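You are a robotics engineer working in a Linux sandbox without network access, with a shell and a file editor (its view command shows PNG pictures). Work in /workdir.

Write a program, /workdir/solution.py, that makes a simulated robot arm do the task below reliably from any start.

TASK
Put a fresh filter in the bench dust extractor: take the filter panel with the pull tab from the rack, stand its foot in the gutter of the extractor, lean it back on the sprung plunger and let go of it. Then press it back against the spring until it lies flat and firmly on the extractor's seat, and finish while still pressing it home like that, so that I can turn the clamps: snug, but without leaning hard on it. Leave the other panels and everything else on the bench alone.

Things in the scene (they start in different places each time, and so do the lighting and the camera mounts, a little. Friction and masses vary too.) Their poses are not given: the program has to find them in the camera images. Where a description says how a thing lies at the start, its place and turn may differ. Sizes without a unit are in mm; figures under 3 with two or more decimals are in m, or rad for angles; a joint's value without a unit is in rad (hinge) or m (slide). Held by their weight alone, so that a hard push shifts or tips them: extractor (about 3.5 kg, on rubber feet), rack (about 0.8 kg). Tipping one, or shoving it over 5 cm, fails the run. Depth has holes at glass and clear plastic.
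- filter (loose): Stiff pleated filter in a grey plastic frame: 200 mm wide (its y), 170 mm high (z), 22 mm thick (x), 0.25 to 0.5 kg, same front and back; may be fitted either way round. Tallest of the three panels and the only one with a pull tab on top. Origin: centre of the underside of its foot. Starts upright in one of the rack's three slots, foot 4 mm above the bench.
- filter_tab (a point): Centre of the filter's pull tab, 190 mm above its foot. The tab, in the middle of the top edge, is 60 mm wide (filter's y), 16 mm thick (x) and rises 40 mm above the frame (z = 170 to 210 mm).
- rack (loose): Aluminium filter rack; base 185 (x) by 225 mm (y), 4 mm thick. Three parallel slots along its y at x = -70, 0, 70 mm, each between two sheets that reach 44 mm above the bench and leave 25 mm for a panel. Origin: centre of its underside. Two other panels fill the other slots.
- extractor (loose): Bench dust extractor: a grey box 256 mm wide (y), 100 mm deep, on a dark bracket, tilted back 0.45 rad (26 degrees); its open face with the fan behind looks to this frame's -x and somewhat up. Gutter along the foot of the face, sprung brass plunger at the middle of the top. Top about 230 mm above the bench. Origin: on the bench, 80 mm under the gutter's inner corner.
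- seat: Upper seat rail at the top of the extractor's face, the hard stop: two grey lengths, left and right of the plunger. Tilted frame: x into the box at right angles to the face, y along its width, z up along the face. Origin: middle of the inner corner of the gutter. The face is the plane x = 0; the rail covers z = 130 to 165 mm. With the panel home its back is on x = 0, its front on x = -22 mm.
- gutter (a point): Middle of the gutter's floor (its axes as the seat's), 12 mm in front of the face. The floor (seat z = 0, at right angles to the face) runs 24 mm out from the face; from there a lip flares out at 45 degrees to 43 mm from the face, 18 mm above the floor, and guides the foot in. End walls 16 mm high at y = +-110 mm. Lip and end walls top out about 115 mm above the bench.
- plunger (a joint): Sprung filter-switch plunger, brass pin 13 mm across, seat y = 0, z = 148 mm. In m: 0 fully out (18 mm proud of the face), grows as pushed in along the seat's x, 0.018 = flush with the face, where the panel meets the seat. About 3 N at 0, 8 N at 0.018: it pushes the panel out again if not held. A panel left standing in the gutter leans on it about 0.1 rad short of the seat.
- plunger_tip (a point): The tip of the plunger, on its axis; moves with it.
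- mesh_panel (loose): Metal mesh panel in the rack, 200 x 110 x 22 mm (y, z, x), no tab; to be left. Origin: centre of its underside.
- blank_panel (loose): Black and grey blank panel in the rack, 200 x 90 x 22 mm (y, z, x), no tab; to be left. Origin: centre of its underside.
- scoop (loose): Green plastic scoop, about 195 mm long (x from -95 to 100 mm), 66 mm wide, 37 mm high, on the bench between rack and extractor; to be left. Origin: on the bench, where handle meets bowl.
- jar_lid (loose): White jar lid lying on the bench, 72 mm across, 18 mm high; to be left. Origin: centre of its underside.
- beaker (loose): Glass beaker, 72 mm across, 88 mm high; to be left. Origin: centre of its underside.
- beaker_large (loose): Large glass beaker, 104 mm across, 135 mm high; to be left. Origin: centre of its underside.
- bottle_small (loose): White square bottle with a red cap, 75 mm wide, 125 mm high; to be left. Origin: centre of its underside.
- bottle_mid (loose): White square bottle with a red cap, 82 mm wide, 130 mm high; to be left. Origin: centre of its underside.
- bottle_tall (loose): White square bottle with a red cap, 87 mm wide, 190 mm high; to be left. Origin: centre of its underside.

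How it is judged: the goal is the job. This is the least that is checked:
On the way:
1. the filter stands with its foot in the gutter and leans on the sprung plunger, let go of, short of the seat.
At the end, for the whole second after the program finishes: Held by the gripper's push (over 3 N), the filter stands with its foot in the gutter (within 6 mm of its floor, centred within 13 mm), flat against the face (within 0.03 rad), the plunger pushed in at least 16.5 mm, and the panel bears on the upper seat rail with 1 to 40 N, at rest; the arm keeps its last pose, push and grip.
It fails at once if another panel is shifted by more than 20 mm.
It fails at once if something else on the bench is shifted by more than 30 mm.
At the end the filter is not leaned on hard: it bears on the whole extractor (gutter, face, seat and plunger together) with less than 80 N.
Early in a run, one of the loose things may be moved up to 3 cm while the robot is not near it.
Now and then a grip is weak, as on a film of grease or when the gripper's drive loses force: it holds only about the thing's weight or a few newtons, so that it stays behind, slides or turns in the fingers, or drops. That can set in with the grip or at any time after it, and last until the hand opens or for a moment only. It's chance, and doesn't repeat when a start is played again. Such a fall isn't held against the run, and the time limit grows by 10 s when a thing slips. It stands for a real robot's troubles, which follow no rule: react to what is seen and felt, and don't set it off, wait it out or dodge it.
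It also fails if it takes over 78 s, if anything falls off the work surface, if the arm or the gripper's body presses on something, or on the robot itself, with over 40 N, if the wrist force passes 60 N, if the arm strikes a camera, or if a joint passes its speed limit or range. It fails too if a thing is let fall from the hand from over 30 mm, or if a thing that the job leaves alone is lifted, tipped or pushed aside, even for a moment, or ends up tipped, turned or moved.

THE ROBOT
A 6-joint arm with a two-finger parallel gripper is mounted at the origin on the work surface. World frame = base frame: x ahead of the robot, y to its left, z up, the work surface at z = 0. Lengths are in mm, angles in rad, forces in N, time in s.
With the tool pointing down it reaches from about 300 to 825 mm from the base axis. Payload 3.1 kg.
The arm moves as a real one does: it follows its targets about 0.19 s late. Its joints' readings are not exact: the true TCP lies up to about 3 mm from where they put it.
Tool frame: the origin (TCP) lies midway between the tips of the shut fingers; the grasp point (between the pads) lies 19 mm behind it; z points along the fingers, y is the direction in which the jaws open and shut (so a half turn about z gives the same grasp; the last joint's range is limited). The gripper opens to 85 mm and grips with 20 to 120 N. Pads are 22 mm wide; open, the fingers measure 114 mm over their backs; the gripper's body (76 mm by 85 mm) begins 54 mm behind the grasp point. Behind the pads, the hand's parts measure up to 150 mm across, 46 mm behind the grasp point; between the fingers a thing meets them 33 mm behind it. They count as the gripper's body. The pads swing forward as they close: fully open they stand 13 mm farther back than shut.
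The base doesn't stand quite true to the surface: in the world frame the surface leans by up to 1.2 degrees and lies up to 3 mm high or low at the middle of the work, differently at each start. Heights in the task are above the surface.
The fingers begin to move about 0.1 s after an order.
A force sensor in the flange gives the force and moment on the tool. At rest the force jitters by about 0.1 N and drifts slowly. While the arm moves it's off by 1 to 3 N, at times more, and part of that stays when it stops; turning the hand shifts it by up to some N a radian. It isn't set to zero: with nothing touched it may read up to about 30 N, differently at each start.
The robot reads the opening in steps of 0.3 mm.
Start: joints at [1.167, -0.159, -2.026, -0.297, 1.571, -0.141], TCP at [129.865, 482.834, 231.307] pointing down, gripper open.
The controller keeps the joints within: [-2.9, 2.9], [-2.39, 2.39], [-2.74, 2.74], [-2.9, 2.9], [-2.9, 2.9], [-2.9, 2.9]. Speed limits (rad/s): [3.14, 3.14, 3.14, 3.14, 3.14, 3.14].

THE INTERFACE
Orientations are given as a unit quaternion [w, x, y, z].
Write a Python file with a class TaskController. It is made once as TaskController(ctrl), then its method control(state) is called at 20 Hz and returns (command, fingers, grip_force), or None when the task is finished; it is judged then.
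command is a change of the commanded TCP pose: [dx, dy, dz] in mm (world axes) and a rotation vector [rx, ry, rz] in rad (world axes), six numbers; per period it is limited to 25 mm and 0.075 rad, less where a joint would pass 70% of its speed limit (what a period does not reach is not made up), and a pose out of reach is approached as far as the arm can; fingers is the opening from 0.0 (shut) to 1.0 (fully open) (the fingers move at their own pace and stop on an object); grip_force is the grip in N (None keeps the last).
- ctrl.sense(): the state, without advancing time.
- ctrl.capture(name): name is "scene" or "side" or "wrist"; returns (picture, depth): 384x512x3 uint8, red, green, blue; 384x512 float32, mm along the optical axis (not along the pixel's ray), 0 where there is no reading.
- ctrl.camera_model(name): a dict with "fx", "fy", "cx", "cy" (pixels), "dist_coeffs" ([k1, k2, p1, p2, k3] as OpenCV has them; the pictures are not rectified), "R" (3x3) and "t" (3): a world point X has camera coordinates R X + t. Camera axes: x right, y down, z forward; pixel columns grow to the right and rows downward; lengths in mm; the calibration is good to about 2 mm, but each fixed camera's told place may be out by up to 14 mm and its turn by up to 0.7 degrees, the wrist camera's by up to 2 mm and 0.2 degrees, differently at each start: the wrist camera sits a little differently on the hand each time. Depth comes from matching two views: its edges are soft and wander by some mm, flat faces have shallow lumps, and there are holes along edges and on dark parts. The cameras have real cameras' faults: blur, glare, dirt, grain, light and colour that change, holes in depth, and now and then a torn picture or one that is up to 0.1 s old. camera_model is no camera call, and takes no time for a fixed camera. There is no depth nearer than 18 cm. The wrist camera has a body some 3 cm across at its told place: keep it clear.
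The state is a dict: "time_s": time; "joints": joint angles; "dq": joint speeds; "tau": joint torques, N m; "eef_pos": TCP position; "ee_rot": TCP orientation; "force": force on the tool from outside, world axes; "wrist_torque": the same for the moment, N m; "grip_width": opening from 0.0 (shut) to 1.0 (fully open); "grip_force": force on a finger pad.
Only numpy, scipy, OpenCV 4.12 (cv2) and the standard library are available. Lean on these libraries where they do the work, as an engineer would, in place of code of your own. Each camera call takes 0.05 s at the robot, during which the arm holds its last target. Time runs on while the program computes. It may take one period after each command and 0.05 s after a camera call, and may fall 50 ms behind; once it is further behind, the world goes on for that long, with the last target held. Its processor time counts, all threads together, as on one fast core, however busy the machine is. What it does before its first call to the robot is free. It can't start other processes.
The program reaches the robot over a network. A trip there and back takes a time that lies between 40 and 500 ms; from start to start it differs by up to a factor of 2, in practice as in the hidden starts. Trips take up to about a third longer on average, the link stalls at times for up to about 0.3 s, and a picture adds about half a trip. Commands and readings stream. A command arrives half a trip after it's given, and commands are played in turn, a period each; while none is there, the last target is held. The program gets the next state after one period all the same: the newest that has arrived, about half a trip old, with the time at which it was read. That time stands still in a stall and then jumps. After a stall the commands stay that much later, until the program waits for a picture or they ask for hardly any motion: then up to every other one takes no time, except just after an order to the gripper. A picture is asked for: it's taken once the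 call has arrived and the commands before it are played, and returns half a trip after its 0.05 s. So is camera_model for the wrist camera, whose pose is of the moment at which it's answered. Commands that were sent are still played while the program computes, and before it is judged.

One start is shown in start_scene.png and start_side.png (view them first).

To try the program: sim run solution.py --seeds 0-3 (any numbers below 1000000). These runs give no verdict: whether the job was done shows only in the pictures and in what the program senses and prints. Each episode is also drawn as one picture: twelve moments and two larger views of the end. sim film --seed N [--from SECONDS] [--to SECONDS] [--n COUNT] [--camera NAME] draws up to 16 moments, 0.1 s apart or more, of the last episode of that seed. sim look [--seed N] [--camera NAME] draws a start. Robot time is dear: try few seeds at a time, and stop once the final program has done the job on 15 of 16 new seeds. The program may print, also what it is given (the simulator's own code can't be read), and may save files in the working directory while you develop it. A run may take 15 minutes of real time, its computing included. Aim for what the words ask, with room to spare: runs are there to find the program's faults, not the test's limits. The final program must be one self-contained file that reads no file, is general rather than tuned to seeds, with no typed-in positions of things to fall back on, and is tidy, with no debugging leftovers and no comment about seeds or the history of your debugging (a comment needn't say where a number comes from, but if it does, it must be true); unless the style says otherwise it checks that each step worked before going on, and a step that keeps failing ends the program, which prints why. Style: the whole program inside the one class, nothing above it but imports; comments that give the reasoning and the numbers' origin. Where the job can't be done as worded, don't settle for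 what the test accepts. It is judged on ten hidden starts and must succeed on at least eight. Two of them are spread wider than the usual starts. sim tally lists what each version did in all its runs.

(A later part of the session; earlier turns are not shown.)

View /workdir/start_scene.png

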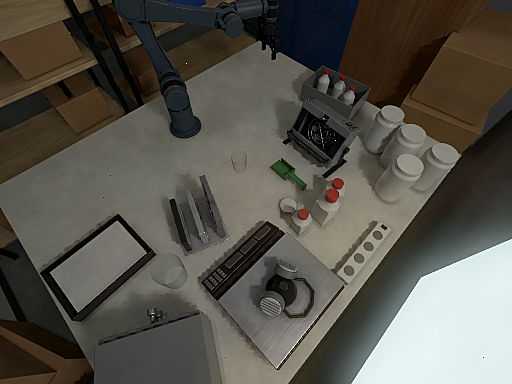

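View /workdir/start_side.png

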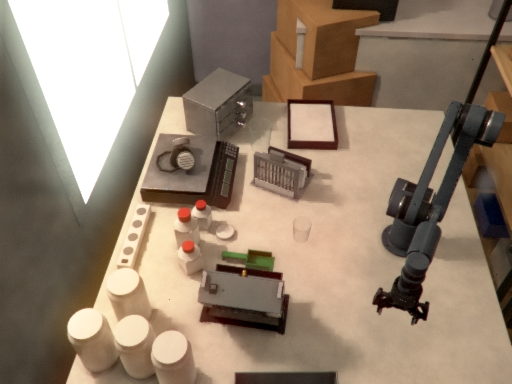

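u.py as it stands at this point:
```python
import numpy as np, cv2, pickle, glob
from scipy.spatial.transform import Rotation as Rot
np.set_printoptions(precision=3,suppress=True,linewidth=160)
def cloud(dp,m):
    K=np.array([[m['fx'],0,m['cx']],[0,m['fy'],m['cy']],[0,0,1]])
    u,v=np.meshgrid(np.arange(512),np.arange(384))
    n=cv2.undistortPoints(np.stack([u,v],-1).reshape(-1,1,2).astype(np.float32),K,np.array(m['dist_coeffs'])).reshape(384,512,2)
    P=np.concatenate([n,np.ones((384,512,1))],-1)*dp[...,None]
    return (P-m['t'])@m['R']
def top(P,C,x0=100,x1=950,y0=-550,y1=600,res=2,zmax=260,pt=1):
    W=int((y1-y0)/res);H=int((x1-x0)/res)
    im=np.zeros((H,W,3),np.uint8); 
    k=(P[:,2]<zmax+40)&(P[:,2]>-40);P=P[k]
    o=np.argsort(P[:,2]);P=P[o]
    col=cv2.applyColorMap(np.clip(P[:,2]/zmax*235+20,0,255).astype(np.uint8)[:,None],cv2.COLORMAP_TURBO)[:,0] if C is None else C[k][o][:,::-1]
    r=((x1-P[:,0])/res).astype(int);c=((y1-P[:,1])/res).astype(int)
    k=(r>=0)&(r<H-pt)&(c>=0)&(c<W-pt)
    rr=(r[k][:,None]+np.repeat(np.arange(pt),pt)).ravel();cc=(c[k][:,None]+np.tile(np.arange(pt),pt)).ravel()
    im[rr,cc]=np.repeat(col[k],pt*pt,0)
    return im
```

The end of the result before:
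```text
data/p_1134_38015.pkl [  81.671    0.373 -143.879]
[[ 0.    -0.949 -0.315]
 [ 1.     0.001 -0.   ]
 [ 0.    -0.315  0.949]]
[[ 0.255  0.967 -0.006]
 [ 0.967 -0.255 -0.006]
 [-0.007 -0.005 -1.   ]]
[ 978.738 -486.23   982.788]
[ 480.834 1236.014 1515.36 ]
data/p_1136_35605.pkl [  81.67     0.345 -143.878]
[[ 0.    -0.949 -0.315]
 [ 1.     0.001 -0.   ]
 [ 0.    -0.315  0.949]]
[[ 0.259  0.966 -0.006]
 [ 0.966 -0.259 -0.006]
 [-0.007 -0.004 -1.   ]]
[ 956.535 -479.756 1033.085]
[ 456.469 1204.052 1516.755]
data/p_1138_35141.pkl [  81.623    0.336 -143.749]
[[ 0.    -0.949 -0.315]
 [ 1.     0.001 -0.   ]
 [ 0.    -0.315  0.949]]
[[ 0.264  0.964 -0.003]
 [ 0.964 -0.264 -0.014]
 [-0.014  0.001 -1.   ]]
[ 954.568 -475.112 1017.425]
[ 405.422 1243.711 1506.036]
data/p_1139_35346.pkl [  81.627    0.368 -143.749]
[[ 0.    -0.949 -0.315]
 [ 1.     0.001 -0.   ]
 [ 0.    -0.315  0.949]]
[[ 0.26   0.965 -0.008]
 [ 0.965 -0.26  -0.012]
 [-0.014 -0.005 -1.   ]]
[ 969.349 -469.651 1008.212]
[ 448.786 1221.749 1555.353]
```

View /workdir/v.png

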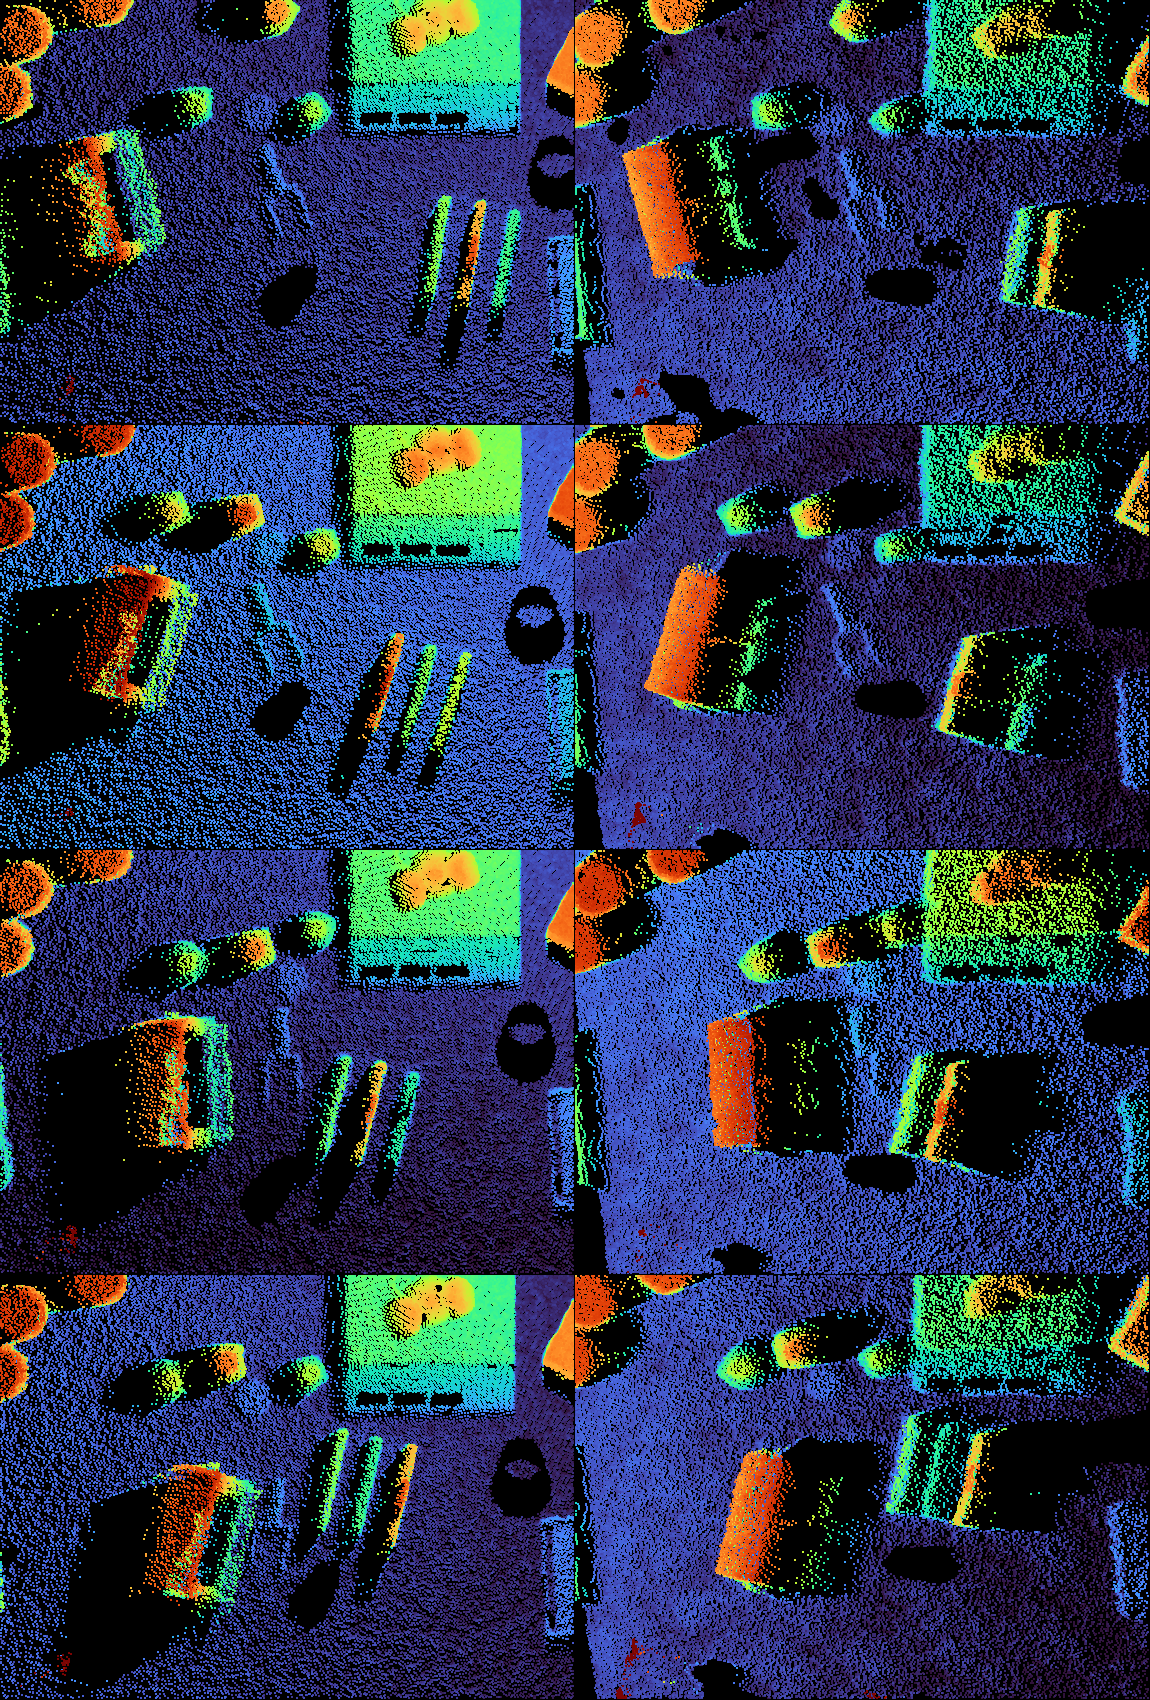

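```bash
cd /workdir; cat > coarse.py <<'E'
from u import *
import time
CELL=5.;X0,Y0,NX,NY=150.,-700.,150,280
def bench(P):
    Q=P[(np.abs(P[:,2])<50)&(P[:,0]>150)&(P[:,0]<850)&(np.abs(P[:,1])<600)][::5]
    A=np.c_[Q[:,:2],np.ones(len(Q))];c=np.array([0,0,np.median(Q[:,2])])
    for tol in(25,12,6,4):
        k=np.abs(A@c-Q[:,2])<tol;c=np.linalg.lstsq(A[k],Q[k,2],rcond=None)[0]
    return c
def hmap(P):
    c=bench(P);h=P[:,2]-P[:,:2]@c[:2]-c[2]
    i=((P[:,0]-X0)/CELL).astype(int);j=((P[:,1]-Y0)/CELL).astype(int)
    k=(i>0)&(i<NX)&(j>0)&(j<NY)&(h<300)
    H=np.full((NX,NY),-99,np.float32);np.maximum.at(H,(i[k],j[k]),h[k])
    return np.where(H<-90,cv2.dilate(H,np.ones((2,2),np.uint8)),H),c
def match(H,parts,yaws):
    g=np.arange(-36,37)*CELL;gx,gy=np.meshgrid(g,g,indexing='ij');best=(-9,)
    L=[((H>lo)&(H<hi)).astype(np.float32) for (lo,hi),_,_ in parts]
    for a in yaws:
        x=gx*np.cos(a)+gy*np.sin(a);y=-gx*np.sin(a)+gy*np.cos(a);S=0
        for l,(_,w,reg) in zip(L,parts):
            k=reg(x,np.abs(y)).astype(np.float32);S=S+cv2.filter2D(l,-1,k*(w/k.sum()),borderType=cv2.BORDER_CONSTANT)
        i,j=np.unravel_index(S.argmax(),S.shape)
        if S[i,j]>best[0]:best=(S[i,j],X0+(i+.5)*CELL,Y0+(j+.5)*CELL,a)
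    return np.array(best)
EXT=[((205,245),.4,lambda x,y:(x>70)&(x<110)&(y<125)),((175,218),.4,lambda x,y:(x>110)&(x<155)&(y<125)),((85,135),.2,lambda x,y:(x>-40)&(x<0)&(y<110)),
 ((165,300),-1,lambda x,y:((x>-40)&(x<30)&(y<130))|((x>60)&(x<160)&(y>145)&(y<170)))]
FIL=[((140,225),.8,lambda x,y:(abs(x)<11)&(y<100)),((182,225),.2,lambda x,y:(abs(x)<8)&(y<30)),((135,300),-1.5,lambda x,y:((abs(x)>25)&(abs(x)<55)&(y<120))|((abs(x)<25)&(y>112)&(y<130)))]
if __name__=='__main__':
  for f in sorted(glob.glob('data/p_*')):
    d=pickle.load(open(f,'rb'))
    for n in('scene','side'):
        im,dp,m=d[n];P=cloud(dp,m)[dp>0];t=time.time();H,c=hmap(P)
        print(n,c,match(H,EXT,np.arange(0,6.28,.15)),match(H,FIL,np.arange(-1.57,1.57,.1)),time.time()-t)
E
python3 coarse.py
```

```text
scene [-0.015  0.006  4.849] [  0.575 567.5   317.5     1.8  ] [   0.928  442.5   -342.5      1.43 ] 1.492931604385376
side [-0.021 -0.003  6.494] [  0.94 562.5  322.5    1.8 ] [   0.614  437.5   -342.5      1.43 ] 1.4936161041259766
scene [-0.008  0.019 24.641] [  0.737 502.5   272.5     1.2  ] [   0.881  437.5   -167.5      1.23 ] 1.2514288425445557
side [-0.009  0.015 -6.856] [  0.923 502.5   272.5     1.35 ] [   0.711  437.5   -167.5      1.23 ] 1.3062078952789307
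scene [  0.022   0.002 -20.142] [  0.728 492.5   177.5     1.65 ] [   0.893  427.5   -137.5      1.33 ] 1.4301629066467285
side [ 0.021 -0.006  0.424] [  0.796 492.5   172.5     1.65 ] [   0.695  427.5   -137.5      1.33 ] 1.3938164710998535
scene [ 0.004  0.025 -3.786] [  0.776 417.5   137.5     1.35 ] [   0.944  502.5   -197.5      1.33 ] 1.3192625045776367
side [  0.013   0.017 -12.49 ] [  0.862 442.5   132.5     1.35 ] [   0.73  547.5  -192.5     1.23] 1.3312571048736572
```

```bash
cd /workdir; cat > probe2.py <<'E'
import numpy as np, pickle, sys, os
sys.path.insert(0,'/workdir')
from scipy.spatial.transform import Rotation as Rot
import cv2
exec(open('/workdir/u.py').read()); exec(open('/workdir/coarse.py').read().replace('from u import *','').split("if __name__")[0])
def Rz(a): return Rot.from_rotvec([0,0,a]).as_matrix()
def Ry(a): return Rot.from_rotvec([0,a,0]).as_matrix()
DOWN=np.diag([1.,-1,-1])
class TaskController:
    def __init__(s, ctrl):
        s.c=ctrl; s.g=s.run(); s.log=[]; s.pics=[]; s.f=1.0
    def control(s, st):
        s.st=st; s.log.append((st,getattr(s,'p',None),getattr(s,'R',None)))
        try: return next(s.g)
        except StopIteration:
            pickle.dump((s.log,s.pics,s.e,s.fl),open('/workdir/data/w_%d.pkl'%(int(abs(s.pics[0][2]['t'][0])*100)),'wb')); return None
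    def move(s,p,R,v=300,w=.9):
        p0,R0=s.p,s.R; rv=Rot.from_matrix(R@R0.T).as_rotvec()
        n=int(max(np.linalg.norm(p-p0)/v,np.linalg.norm(rv)/w)*1.5*20)+4; u0=0
        for i in range(1,n+1):
            u=i/n;u=u*u*(3-2*u); s.p=p0+(p-p0)*u; s.R=Rot.from_rotvec(rv*u).as_matrix()@R0
            yield np.r_[(p-p0)*(u-u0),rv*(u-u0)],s.f,40.
            u0=u
        for i in range(14): yield np.zeros(6),s.f,40.
        print(round(s.st['time_s'],2),p,s.st['eef_pos']-p,s.st['joints'],s.st['force'])
    def pic(s,n):
        im,dp=s.c.capture(n);m=s.c.camera_model(n);s.pics.append((im,dp,m,s.c.sense()));return cloud(dp,m)[dp>0]
    def run(s):
        s.p=s.st['eef_pos'].copy();s.R=Rot.from_quat(s.st['ee_rot'],scalar_first=True).as_matrix()
        s.fl=match(hmap(s.pic('scene'))[0],FIL,np.arange(.7,2.4,.1));s.e=match(hmap(s.pic('side'))[0],EXT,np.arange(.7,2.4,.1))
        print(s.e,s.fl)
        E=Rz(s.e[3]);o=np.r_[s.e[1:3],0]
        yield from s.move(s.p+[30,-30,130],s.R)
        yield from s.move(o+E@[-20,0,340],E@Rz(-np.pi/2)@DOWN); s.pic('wrist')
        yield from s.move(o+E@[-80,0,300],E@Ry(-.55)@Rz(-np.pi/2)@DOWN); s.pic('wrist')
        yield from s.move(o+E@[-100,0,280],E@Ry(-.85)@DOWN); s.pic('wrist')
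        yield from s.move(o+E@[-60,0,300],E@Ry(-.4)@DOWN); s.pic('wrist')
        F=Rz(s.fl[3]);o=np.r_[s.fl[1:3],0]
        yield from s.move(o+F@[0,0,330],F@Rz(-np.pi/2)@DOWN); s.pic('wrist')
        yield from s.move(o+F@[0,30,280],F@Rz(-np.pi/2)@DOWN); s.pic('wrist')
        yield from s.move(o+F@[-70,0,290],F@Ry(-.5)@Rz(-np.pi/2)@DOWN); s.pic('wrist')
E
sim run probe2.py --seeds 0-1; ls data pics
```

```text
seed 0: ran (23.97 s, 0.16 s of it while the program computed)
  peaks (forces smoothed over 0.04 s; joint_speed as a share of its limit): {'wrist_N': 1.88, 'joint_speed': 0.29}
  printed:
    [  0.924 502.5   272.5     1.3  ] [   0.892  432.5   -167.5      1.3  ]
    2.21 [158.33  451.442 359.572] [1.062 1.454 1.497] [ 1.085 -0.262 -1.74   0.093  1.571 -0.223] [  3.187   7.763 -12.575]
    5.72 [497.15  253.229 340.   ] [1.369 1.492 1.68 ] [ 0.35  -0.027 -1.595 -0.     1.563  0.621] [  8.964  -0.712 -12.23 ]
    7.95 [481.1   195.415 300.   ] [2.051 0.685 1.967] [ 0.023 -0.291 -2.132 -0.453  2.087  0.346] [  9.535  -0.492 -11.559]
    12.01 [475.75  176.144 280.   ] [1.37  1.463 1.612] [-0.145 -0.311 -2.327 -0.595  2.418 -1.375] [ 3.603  5.279 -6.852]
    14.12 [486.45  214.687 300.   ] [1.426 1.519 1.629] [ 0.122 -0.229 -2.035 -0.402  1.945 -1.145] [ 3.303  7.348 -9.135]
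    18.12 [ 432.5 -167.5  330. ] [1.526 1.545 1.666] [-0.516 -0.32  -1.87   0.013  1.569 -0.245] [  9.358  -0.222 -11.752]
    19.74 [ 403.593 -159.475  280.   ] [1.765 1.245 2.139] [-0.533 -0.411 -2.069 -0.096  1.569 -0.261] [  9.322  -0.552 -11.279]
    21.92 [ 413.775 -234.949  290.   ] [0.89  0.624 1.651] [-0.864 -0.141 -1.752  0.246  1.981 -0.648] [  9.126  -0.315 -11.345]
seed 1: ran (24.04 s, 0.18 s of it while the program computed)
  peaks (forces smoothed over 0.04 s; joint_speed as a share of its limit): {'wrist_N': 1.84, 'joint_speed': 0.3}
  printed:
    [  0.94 557.5  317.5    1.8 ] [   0.951  442.5   -342.5      1.4  ]
    2.25 [156.144 452.05  359.57 ] [3.432 0.789 1.535] [ 1.085 -0.262 -1.74   0.093  1.571 -0.223] [ 1.106 -6.767 -3.405]
    5.31 [562.044 298.023 340.   ] [3.745 0.723 1.958] [ 0.379  0.21  -1.338  0.016  1.563  0.153] [-3.625 -6.942 -2.783]
    7.58 [575.676 239.592 300.   ] [ 4.818 -0.939  0.986] [ 0.083  0.162 -1.555 -0.067  2.11  -0.158] [-3.523 -8.623 -5.103]
    11.63 [580.22  220.115 280.   ] [3.532 0.894 1.671] [-0.033  0.216 -1.559  0.081  2.391 -1.951] [ 2.954 -6.66  -6.331]
    13.76 [571.132 259.069 300.   ] [3.335 1.269 1.077] [ 0.165  0.16  -1.546 -0.112  1.978 -1.635] [ 2.786 -5.881 -4.76 ]
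    18.4 [ 442.5 -342.5  330. ] [3.802 0.929 1.751] [-0.779 -0.025 -1.623 -0.036  1.571 -0.604] [-4.765 -6.298 -3.015]
    20.02 [ 412.937 -337.401  280.   ] [3.89  0.604 1.977] [-0.811 -0.089 -1.824 -0.173  1.571 -0.635] [-4.972 -6.475 -3.09 ]
    22.22 [ 430.602 -411.481  290.   ] [3.623 0.948 1.837] [-1.004  0.334 -1.183  0.428  1.901 -0.89 ] [-5.458 -7.172 -5.313]
seed 0 drawn, picture: /workdir/pics/film_6_0.png
seed 1 drawn, picture: /workdir/pics/film_6_1.png
2 run
data:
p_1134_38015.pkl
p_1136_35605.pkl
p_1138_35141.pkl
p_1139_35346.pkl
w_35605.pkl
w_38015.pkl

pics:
film_6_0.png
film_6_1.png
look_1.png
look_2.png
look_3.png
look_4.png
```

```bash
cd /workdir; cat > b.py <<'E'
from u import *
import sys
for n,f in enumerate(sorted(glob.glob('data/w_*'))):
    log,pics,e,fl=pickle.load(open(f,'rb'))
    T=[]
    for im,dp,m,st in pics[2:]:
        d=cv2.applyColorMap(np.clip((dp-180)/400*255,0,255).astype(np.uint8),cv2.COLORMAP_TURBO);d[dp==0]=0
        T.append(np.vstack([im[...,::-1],d]))
    T.append(T[0]*0)
    cv2.imwrite('v%d.png'%n,np.vstack([np.hstack(T[:4]),np.hstack(T[4:])]))
E
python3 b.py
```

View /workdir/v0.png

View /workdir/v1.png

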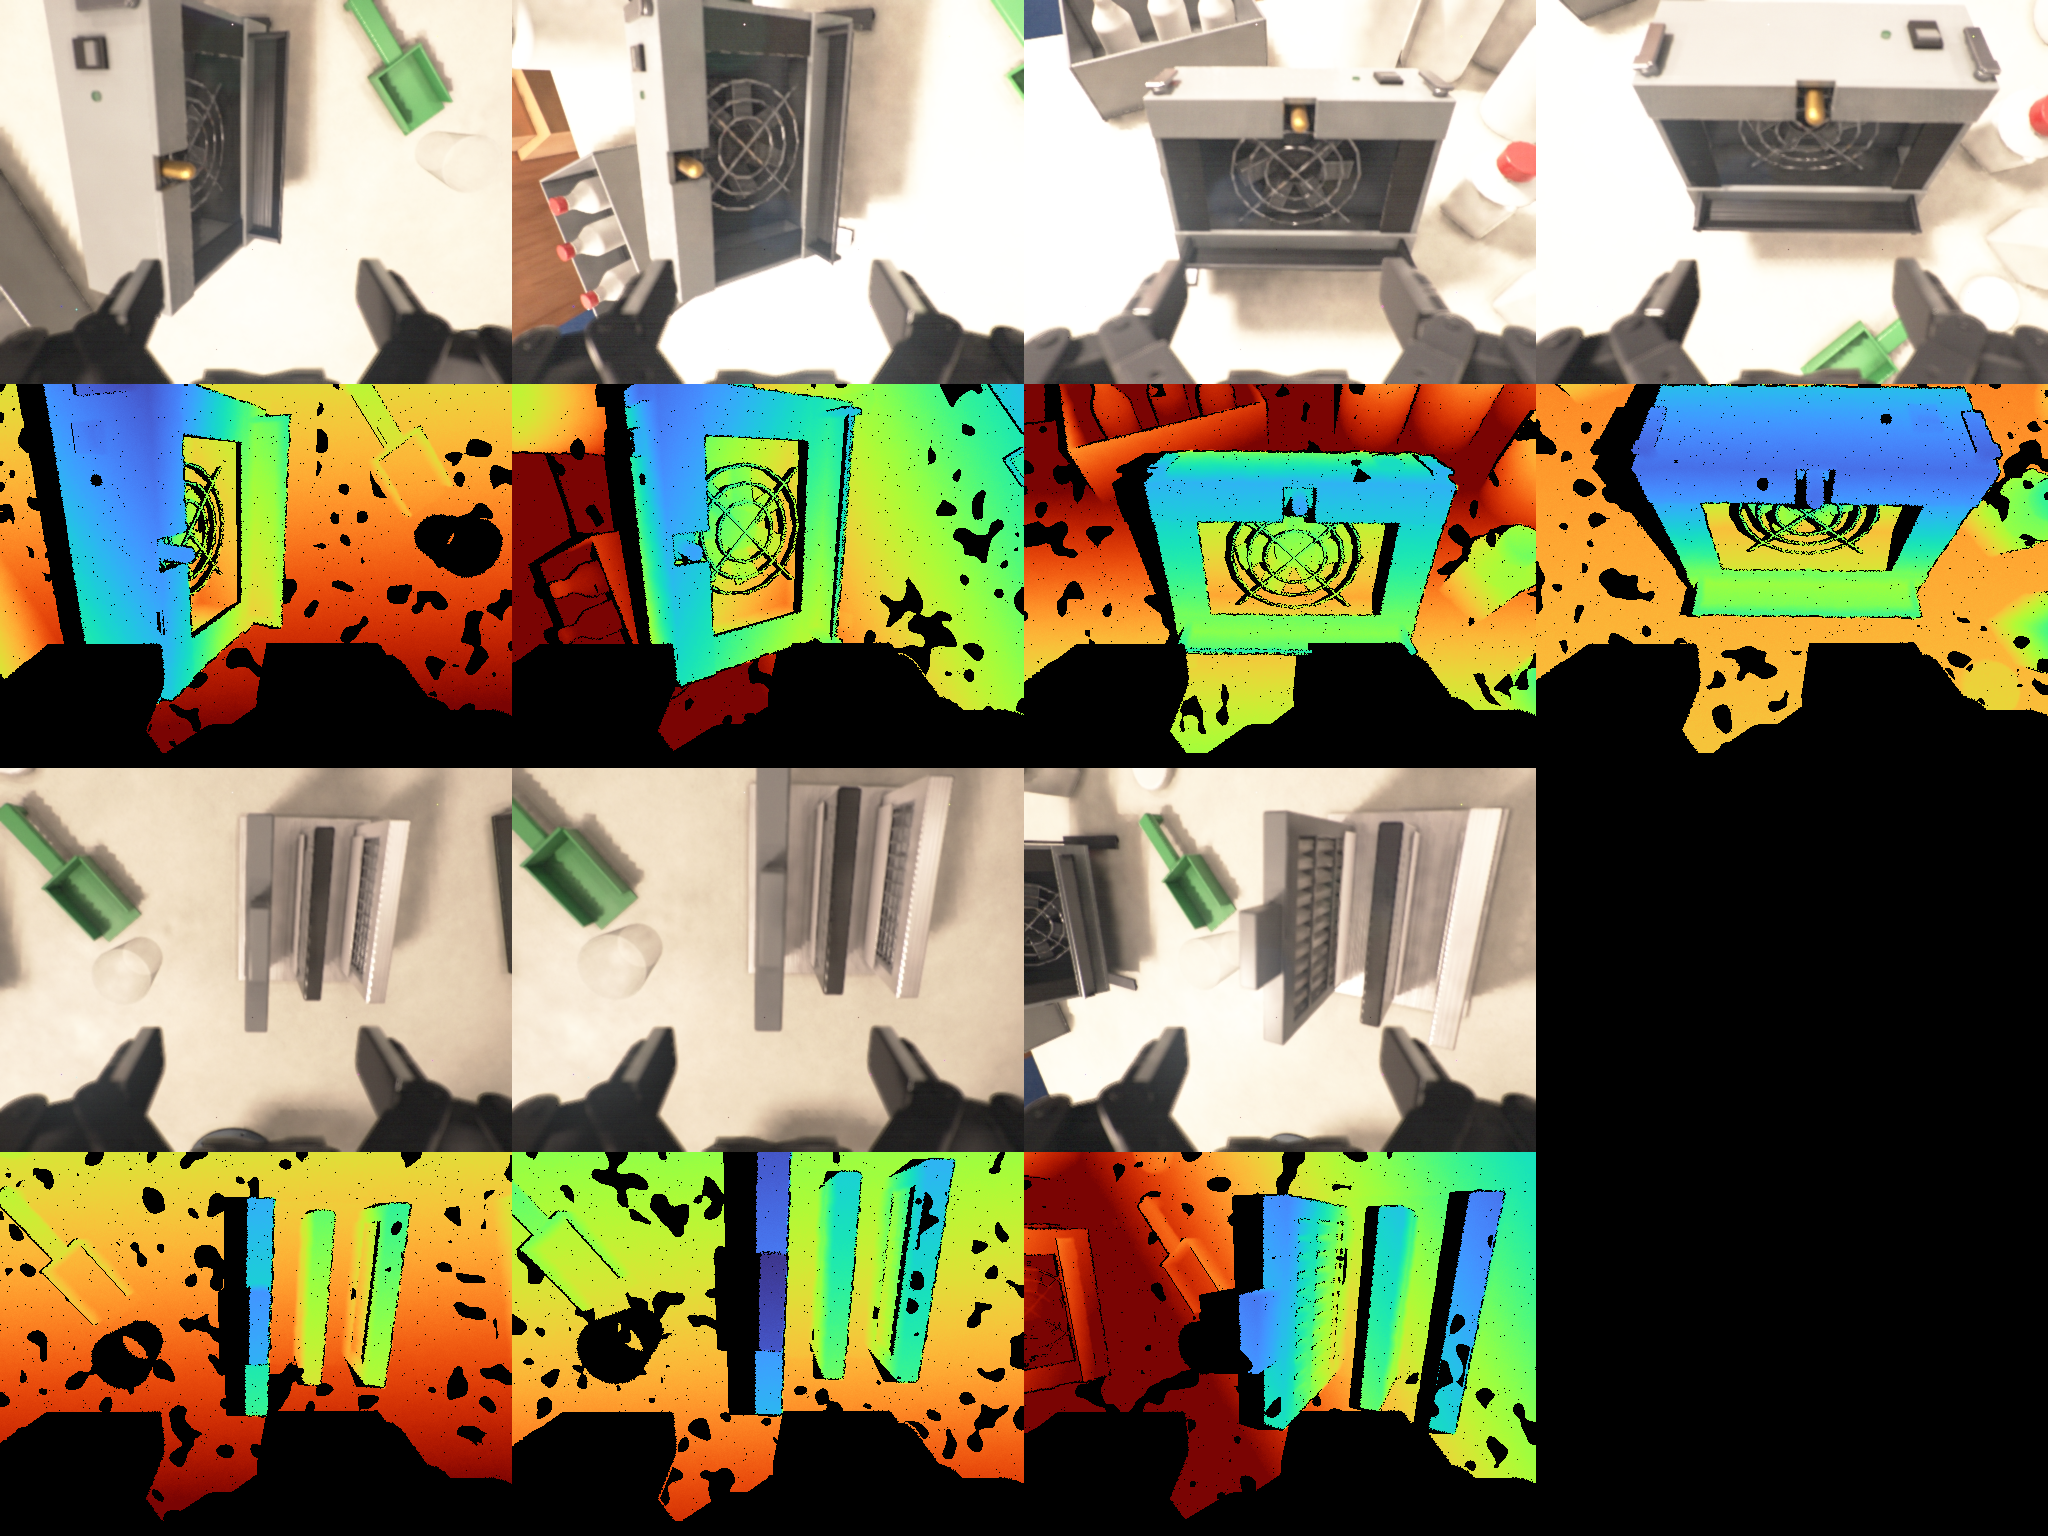

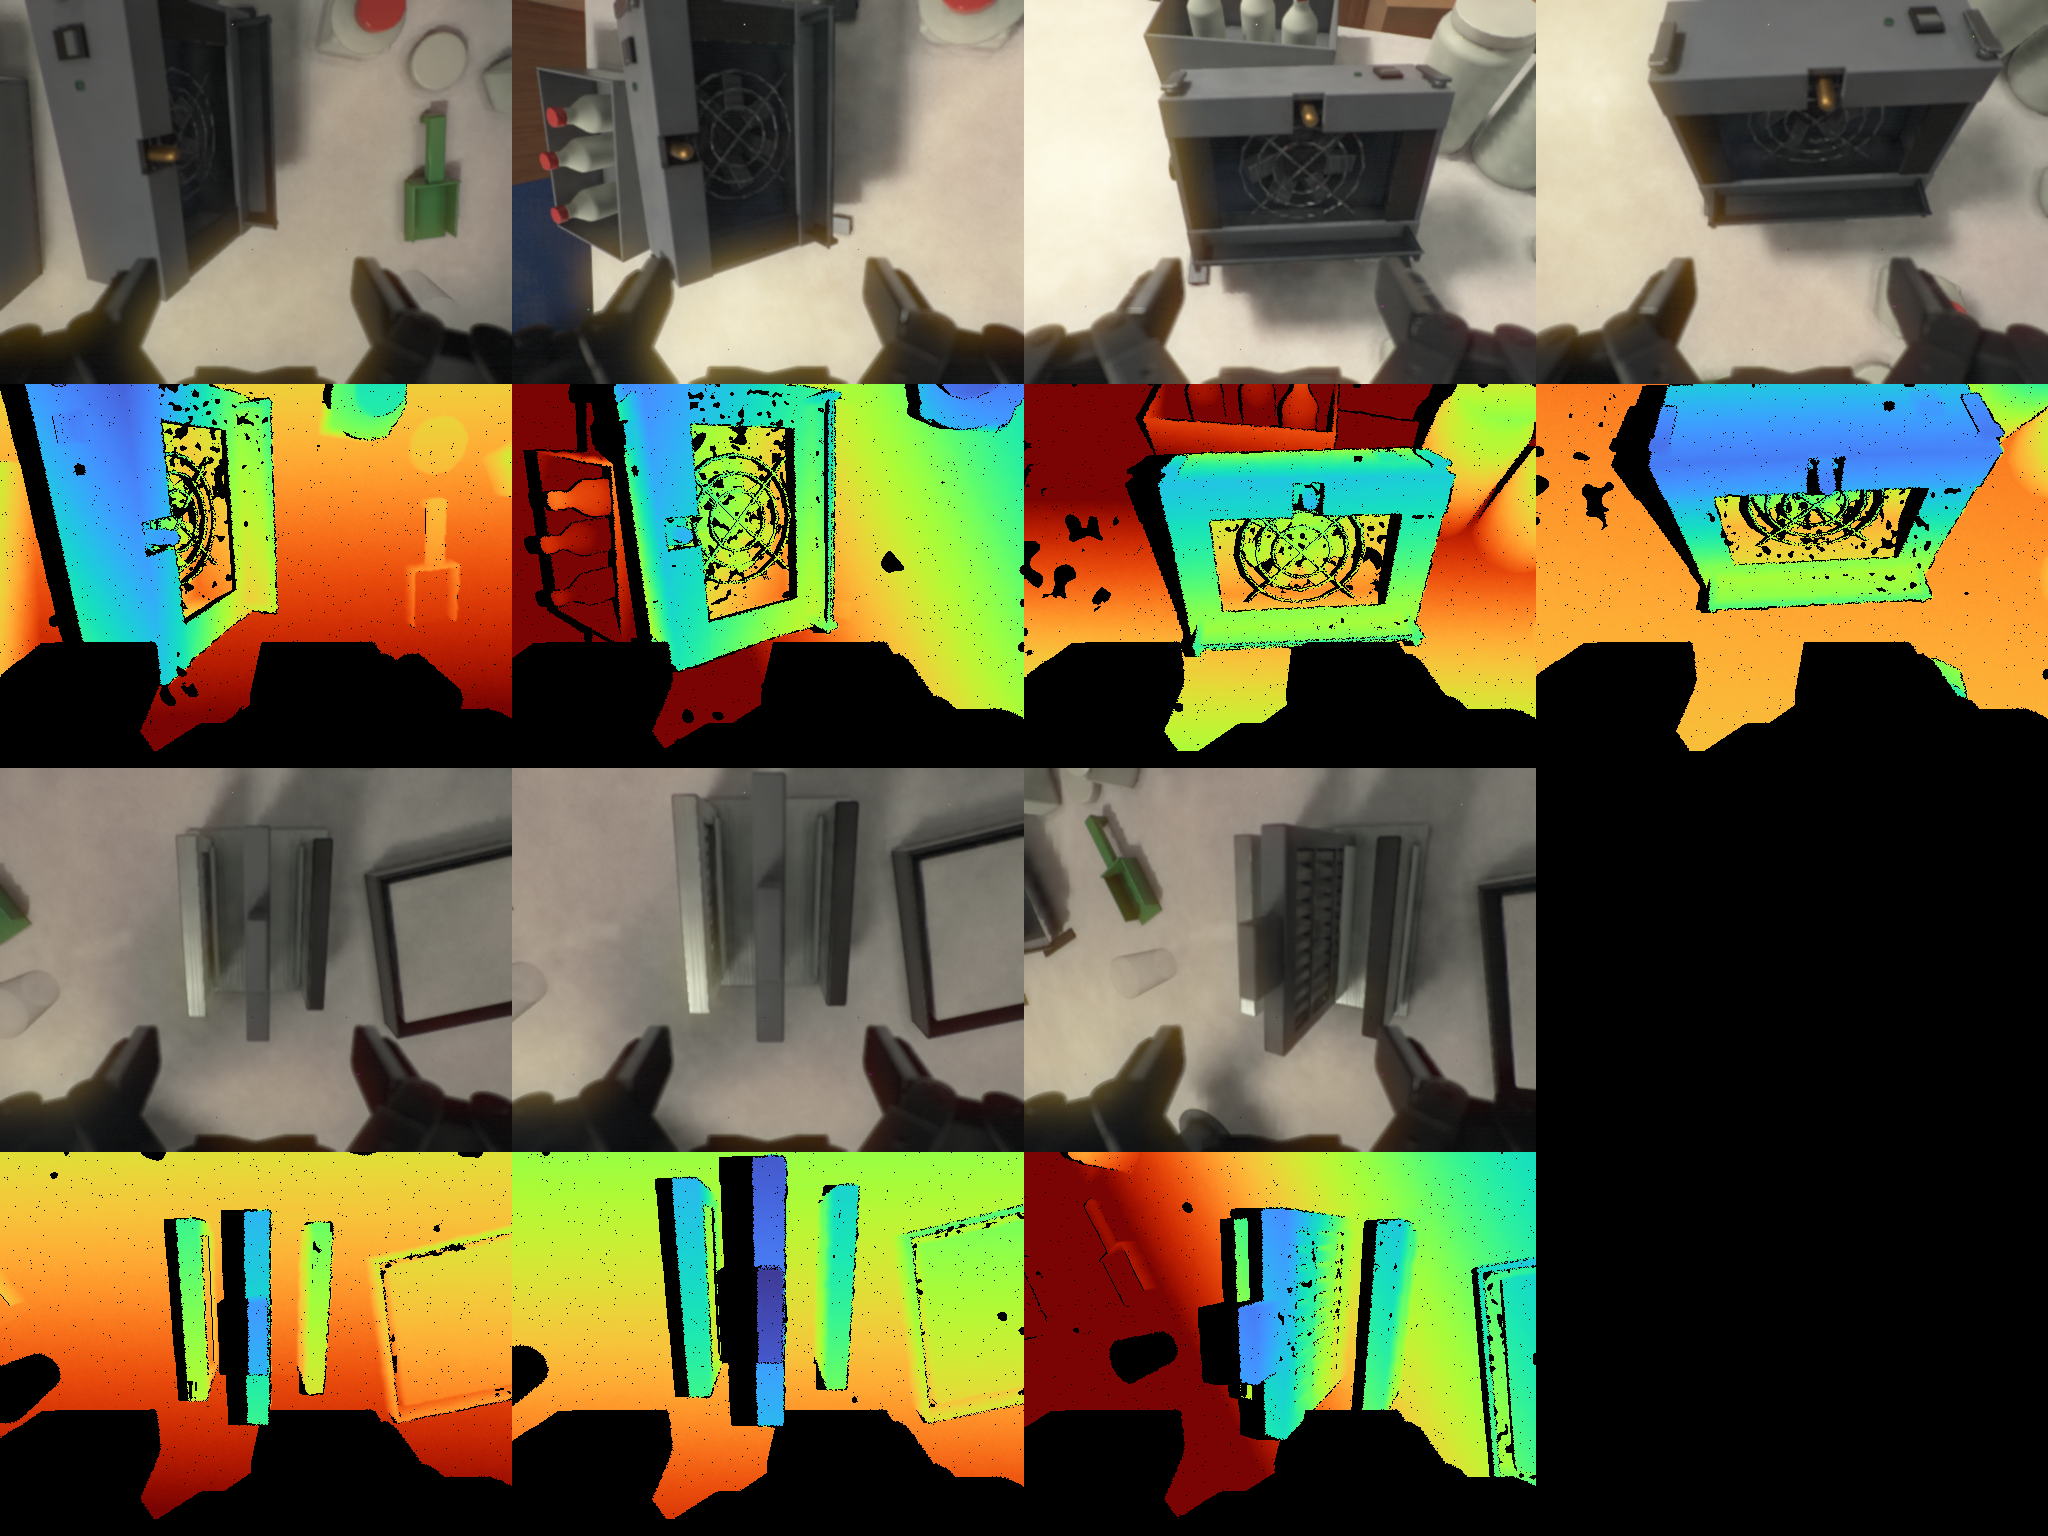

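```bash
cd /workdir; cat > c.py <<'E'
from u import *
from scipy.optimize import least_squares
def Rz(a): return Rot.from_rotvec([0,0,a]).as_matrix()
def Ry(a): return Rot.from_rotvec([0,a,0]).as_matrix()
def bench(P):
    Q=P[(np.abs(P[:,2])<25)&(P[:,0]>150)&(P[:,0]<850)&(np.abs(P[:,1])<600)][::5]
    A=np.c_[Q[:,:2]-[500,0],np.ones(len(Q))];c=np.array([0,0,np.median(Q[:,2])])
    for tol in(25,12,6,3):
        k=np.abs(A@c-Q[:,2])<tol;c=np.linalg.lstsq(A[k],Q[k,2],rcond=None)[0]
    return c,np.std((A@c-Q[:,2])[k])
def fit(P,o,S):
    for tol in (25,12,6,3,3):
        L=(P-o)@S
        f=(abs(L[:,0])<tol)&(L[:,2]>30)&(L[:,2]<160-tol)&(abs(L[:,1])<125)&((L[:,2]>133)|(abs(L[:,1])>95))&(abs(L[:,1])>20)
        t=(abs(L[:,2]-165)<tol)&(L[:,0]>tol+3)&(L[:,0]<95)&(abs(L[:,1])<105)
        r=least_squares(lambda v:np.r_[(Rot.from_rotvec(v[2:]).apply(L[f][::3])[:,0]+v[0]),Rot.from_rotvec(v[2:]).apply(L[t][::3])[:,2]+v[1]-165],np.zeros(5),loss='soft_l1')
        v=r.x;S=S@Rot.from_rotvec(v[2:]).as_matrix().T;o=o-S@[v[0],0,v[1]]
        L=(P-o)@S;k=(abs(L[:,0])<4)&(L[:,2]>135)&(L[:,2]<160)&(abs(L[:,1])<170)
        if k.sum()>50:
            a,b=np.percentile(L[k,1],[.5,99.5]);
            if b-a>245:o=o+S[:,1]*(a+b)/2
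    return o,S,b-a,np.std(r.fun)
ims=[]
for n,f in enumerate(sorted(glob.glob('data/w_*'))):
    log,pics,e,fl=pickle.load(open(f,'rb'));row=[]
    for i,(im,dp,m,st) in enumerate(pics[2:]):
        P=cloud(dp,m)[dp>0];print('bench',bench(P)[0]*[1000,1000,1],bench(P)[1])
        if i<4:
            o,S,w,sd=fit(P,np.r_[e[1:3],80],Rz(e[3])@Ry(.45));print('   ',o,Rot.from_matrix(S).as_euler('ZYX'),w,sd)
            L=(P-o)@S;I=np.zeros((750,500,3),np.uint8)
            for k,col in((abs(L[:,1])<135,(90,90,90)),(abs(L[:,1])<70,(0,255,0)),(abs(L[:,1])<4,(0,0,255))):
                c=((L[k,0]+60)*3).astype(int);r=((200-L[k,2])*3).astype(int);q=(c>=0)&(c<500)&(r>=0)&(r<750);I[r[q],c[q]]=col
            cv2.polylines(I,[np.int32([((x+60)*3,(200-z)*3) for x,z in[(-43,18),(-24,0),(0,0),(0,165),(100,165)]])],False,(255,255,0))
            row.append(I)
        else:
            L=(P-np.r_[fl[1:3],0])@Rz(fl[3]);k=(abs(L[:,0])<40)&(abs(L[:,1])<130)&(L[:,2]>160)
            zt=np.median(L[k&(abs(L[:,1])>50)&(abs(L[:,1])<90)&(L[:,2]>165),2]);t=k&(abs(L[:,2]-zt)<3);tb=k&(L[:,2]>zt+36)
            print('   ',zt,np.median(L[tb,2]),cv2.minAreaRect(L[t,:2].astype(np.float32)),cv2.minAreaRect(L[tb,:2].astype(np.float32)),np.percentile(L[tb,:2],[2,98],axis=0).ravel())
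    ims.append(np.hstack(row))
cv2.imwrite('v.png',np.vstack(ims))
E
python3 c.py
cat > k.py <<'E'
from u import *
from scipy.optimize import least_squares
log=[]
for f in glob.glob('data/w_*'): log+=pickle.load(open(f,'rb'))[0]
q=np.array([l[0]['joints'] for l in log]);p=np.array([l[0]['eef_pos'] for l in log]);R=Rot.from_quat([l[0]['ee_rot'] for l in log],scalar_first=True).as_matrix()
z=R[:,:,2];c,s=np.cos(q[:,0]),np.sin(q[:,0])
lat=-p[:,0]*s+p[:,1]*c;zl=-z[:,0]*s+z[:,1]*c
print(np.linalg.lstsq(np.c_[zl,np.ones(len(q))],lat,rcond=None)[:2])
rad=p[:,0]*c+p[:,1]*s;zr=z[:,0]*c+z[:,1]*s
for sg in(1,-1):
 for s4 in (1,-1):
  a=q[:,1];b=a+sg*q[:,2];d=b+s4*q[:,3]
  A=np.c_[np.sin(a),np.cos(a),np.sin(b),np.cos(b),np.sin(d),np.cos(d),zr,np.ones(len(q))];print(sg,s4,np.linalg.lstsq(A,rad,rcond=None)[:2])
  A[:,6]=z[:,2];print(np.linalg.lstsq(A,p[:,2],rcond=None)[:2])
E
python3 k.py
```

View /workdir/v.png

```text
bench [ 5.506 16.569  6.097] 1.0329351829284599
    [510.608 255.445  89.018] [ 1.288  0.418 -0.001] 245.5227553679602 0.8841593908882458
bench [ 8.31  14.371  5.539] 0.9556665699652329
    [513.419 254.682  86.839] [ 1.285  0.407 -0.008] 247.04941030512197 1.0224998115426516
bench [ 7.617 10.204  6.723] 0.9349748786210912
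    [515.762 253.944  86.927] [ 1.285  0.411 -0.006] 251.82799090249654 1.00625237473703
bench [ 4.607 12.309  6.997] 0.9555341203315109
    [515.808 253.86   88.575] [ 1.287  0.42  -0.001] 252.7070781945028 0.8593681960615976
bench [ 5.465 11.625  7.888] 1.0860374229390448
    179.6192969502357 219.60355068809096 ((-0.9416427612304688, -10.675636291503906), (199.09912109375, 21.952152252197266), 89.1362075805664) ((-1.496598720550537, -10.048980712890625), (60.34060287475586, 15.28922176361084), 89.66876220703125) [ -8.479 -39.202   6.082  16.815]
bench [ 6.465 11.52   8.025] 1.1357240949762901
    179.60986772693985 219.5941298172906 ((-0.9828424453735352, -6.810523986816406), (192.6271209716797, 21.84414291381836), 89.06928253173828) ((-1.2007789611816406, -9.826761245727539), (60.19132614135742, 16.091033935546875), 87.98863983154297) [ -8.702 -38.437   6.328  17.726]
bench [6.935 8.751 6.145] 1.1385250314995685
    177.85924706746044 218.03835395978547 ((-2.0341310501098633, -10.399871826171875), (199.5410919189453, 22.93239402770996), 88.90090942382812) ((-2.9720606803894043, -10.319620132446289), (59.9178466796875, 16.686628341674805), 88.7425765991211) [-10.858 -39.228   4.352  17.206]
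bench [-12.918   2.841   3.204] 1.036546754500404
    [559.29  311.35   83.749] [1.852 0.443 0.012] 234.75799268932496 0.6024913930397697
bench [-8.255  2.313  3.036] 0.9689039775311417
    [559.382 310.978  83.265] [1.851 0.441 0.008] 241.07877144232373 0.7406722379118726
bench [-7.099 -0.145  2.765] 0.9499259443721056
    [589.592 320.377  79.616] [1.848 0.42  0.005] 251.73289464385704 1.0034294039875196
bench [-9.463  0.184  3.746] 0.9398325303680215
    [589.585 320.013  81.524] [1.849 0.43  0.008] 252.8805202665938 0.8477486255782872
bench [-12.56   -4.171   3.889] 1.0394600384851893
    179.99911376375576 219.8973125135106 ((-0.9758644104003906, -3.0336074829101562), (21.92989730834961, 197.62686157226562), 0.13569128513336182) ((-0.7996683120727539, -4.28521728515625), (15.56203842163086, 59.798404693603516), 0.3641553223133087) [ -7.781 -33.046   6.495  22.927]
bench [-12.555  -4.405   3.824] 0.9897865427268443
    179.96440425756677 219.90521724814297 ((-0.8742589950561523, -2.6307296752929688), (22.26589012145996, 199.77696228027344), 0.17196963727474213) ((-0.6961379051208496, -3.4481582641601562), (59.236602783203125, 15.846362113952637), 89.79266357421875) [ -7.735 -32.077   6.808  23.469]
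bench [-10.837  -5.211   2.811] 1.0287556485371177
    178.7666326365631 218.92762052727878 ((-2.7444934844970703, -2.5991592407226562), (23.385066986083984, 199.90280151367188), 0.3218075633049011) ((-2.362203598022461, -3.7515125274658203), (59.54104995727539, 16.530296325683594), 89.59188842773438) [-10.114 -32.418   4.645  23.952]
(array([232.51,  70.29]), array([0.]))
1 1 (array([160.572,  40.905,  22.333, 168.532, -21.215, -77.401, 190.878, 523.964]), array([1479.625]))
(array([-1242.87 ,   743.329,  -113.914,   840.8  ,    73.193,  -217.43 ,   274.823,  -162.807]), array([14828.056]))
1 -1 (array([216.234, -99.438, -78.026,  22.434,  50.591,  41.056, 220.815, 635.054]), array([7950.281]))
(array([-1062.264,    88.071,   -75.041,   363.586,   -93.492,   175.033,   179.876,   269.119]), array([9685.325]))
-1 1 (array([338.05,  -0.  , 356.35,  -0.  , 207.65,  -0.  , 232.51,  -0.  ]), array([0.]))
(array([  0.  , 338.05,   0.  , 356.35,  -0.  , 207.65, 232.51, 234.23]), array([0.]))
-1 -1 (array([337.951,  10.469,  33.819, 190.226,  46.28 , -91.442, 159.267, 473.096]), array([410.443]))
(array([  -1.549,  349.222, -108.622,  794.237,  -50.749, -211.948,  240.469,  389.303]), array([2024.926]))
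```

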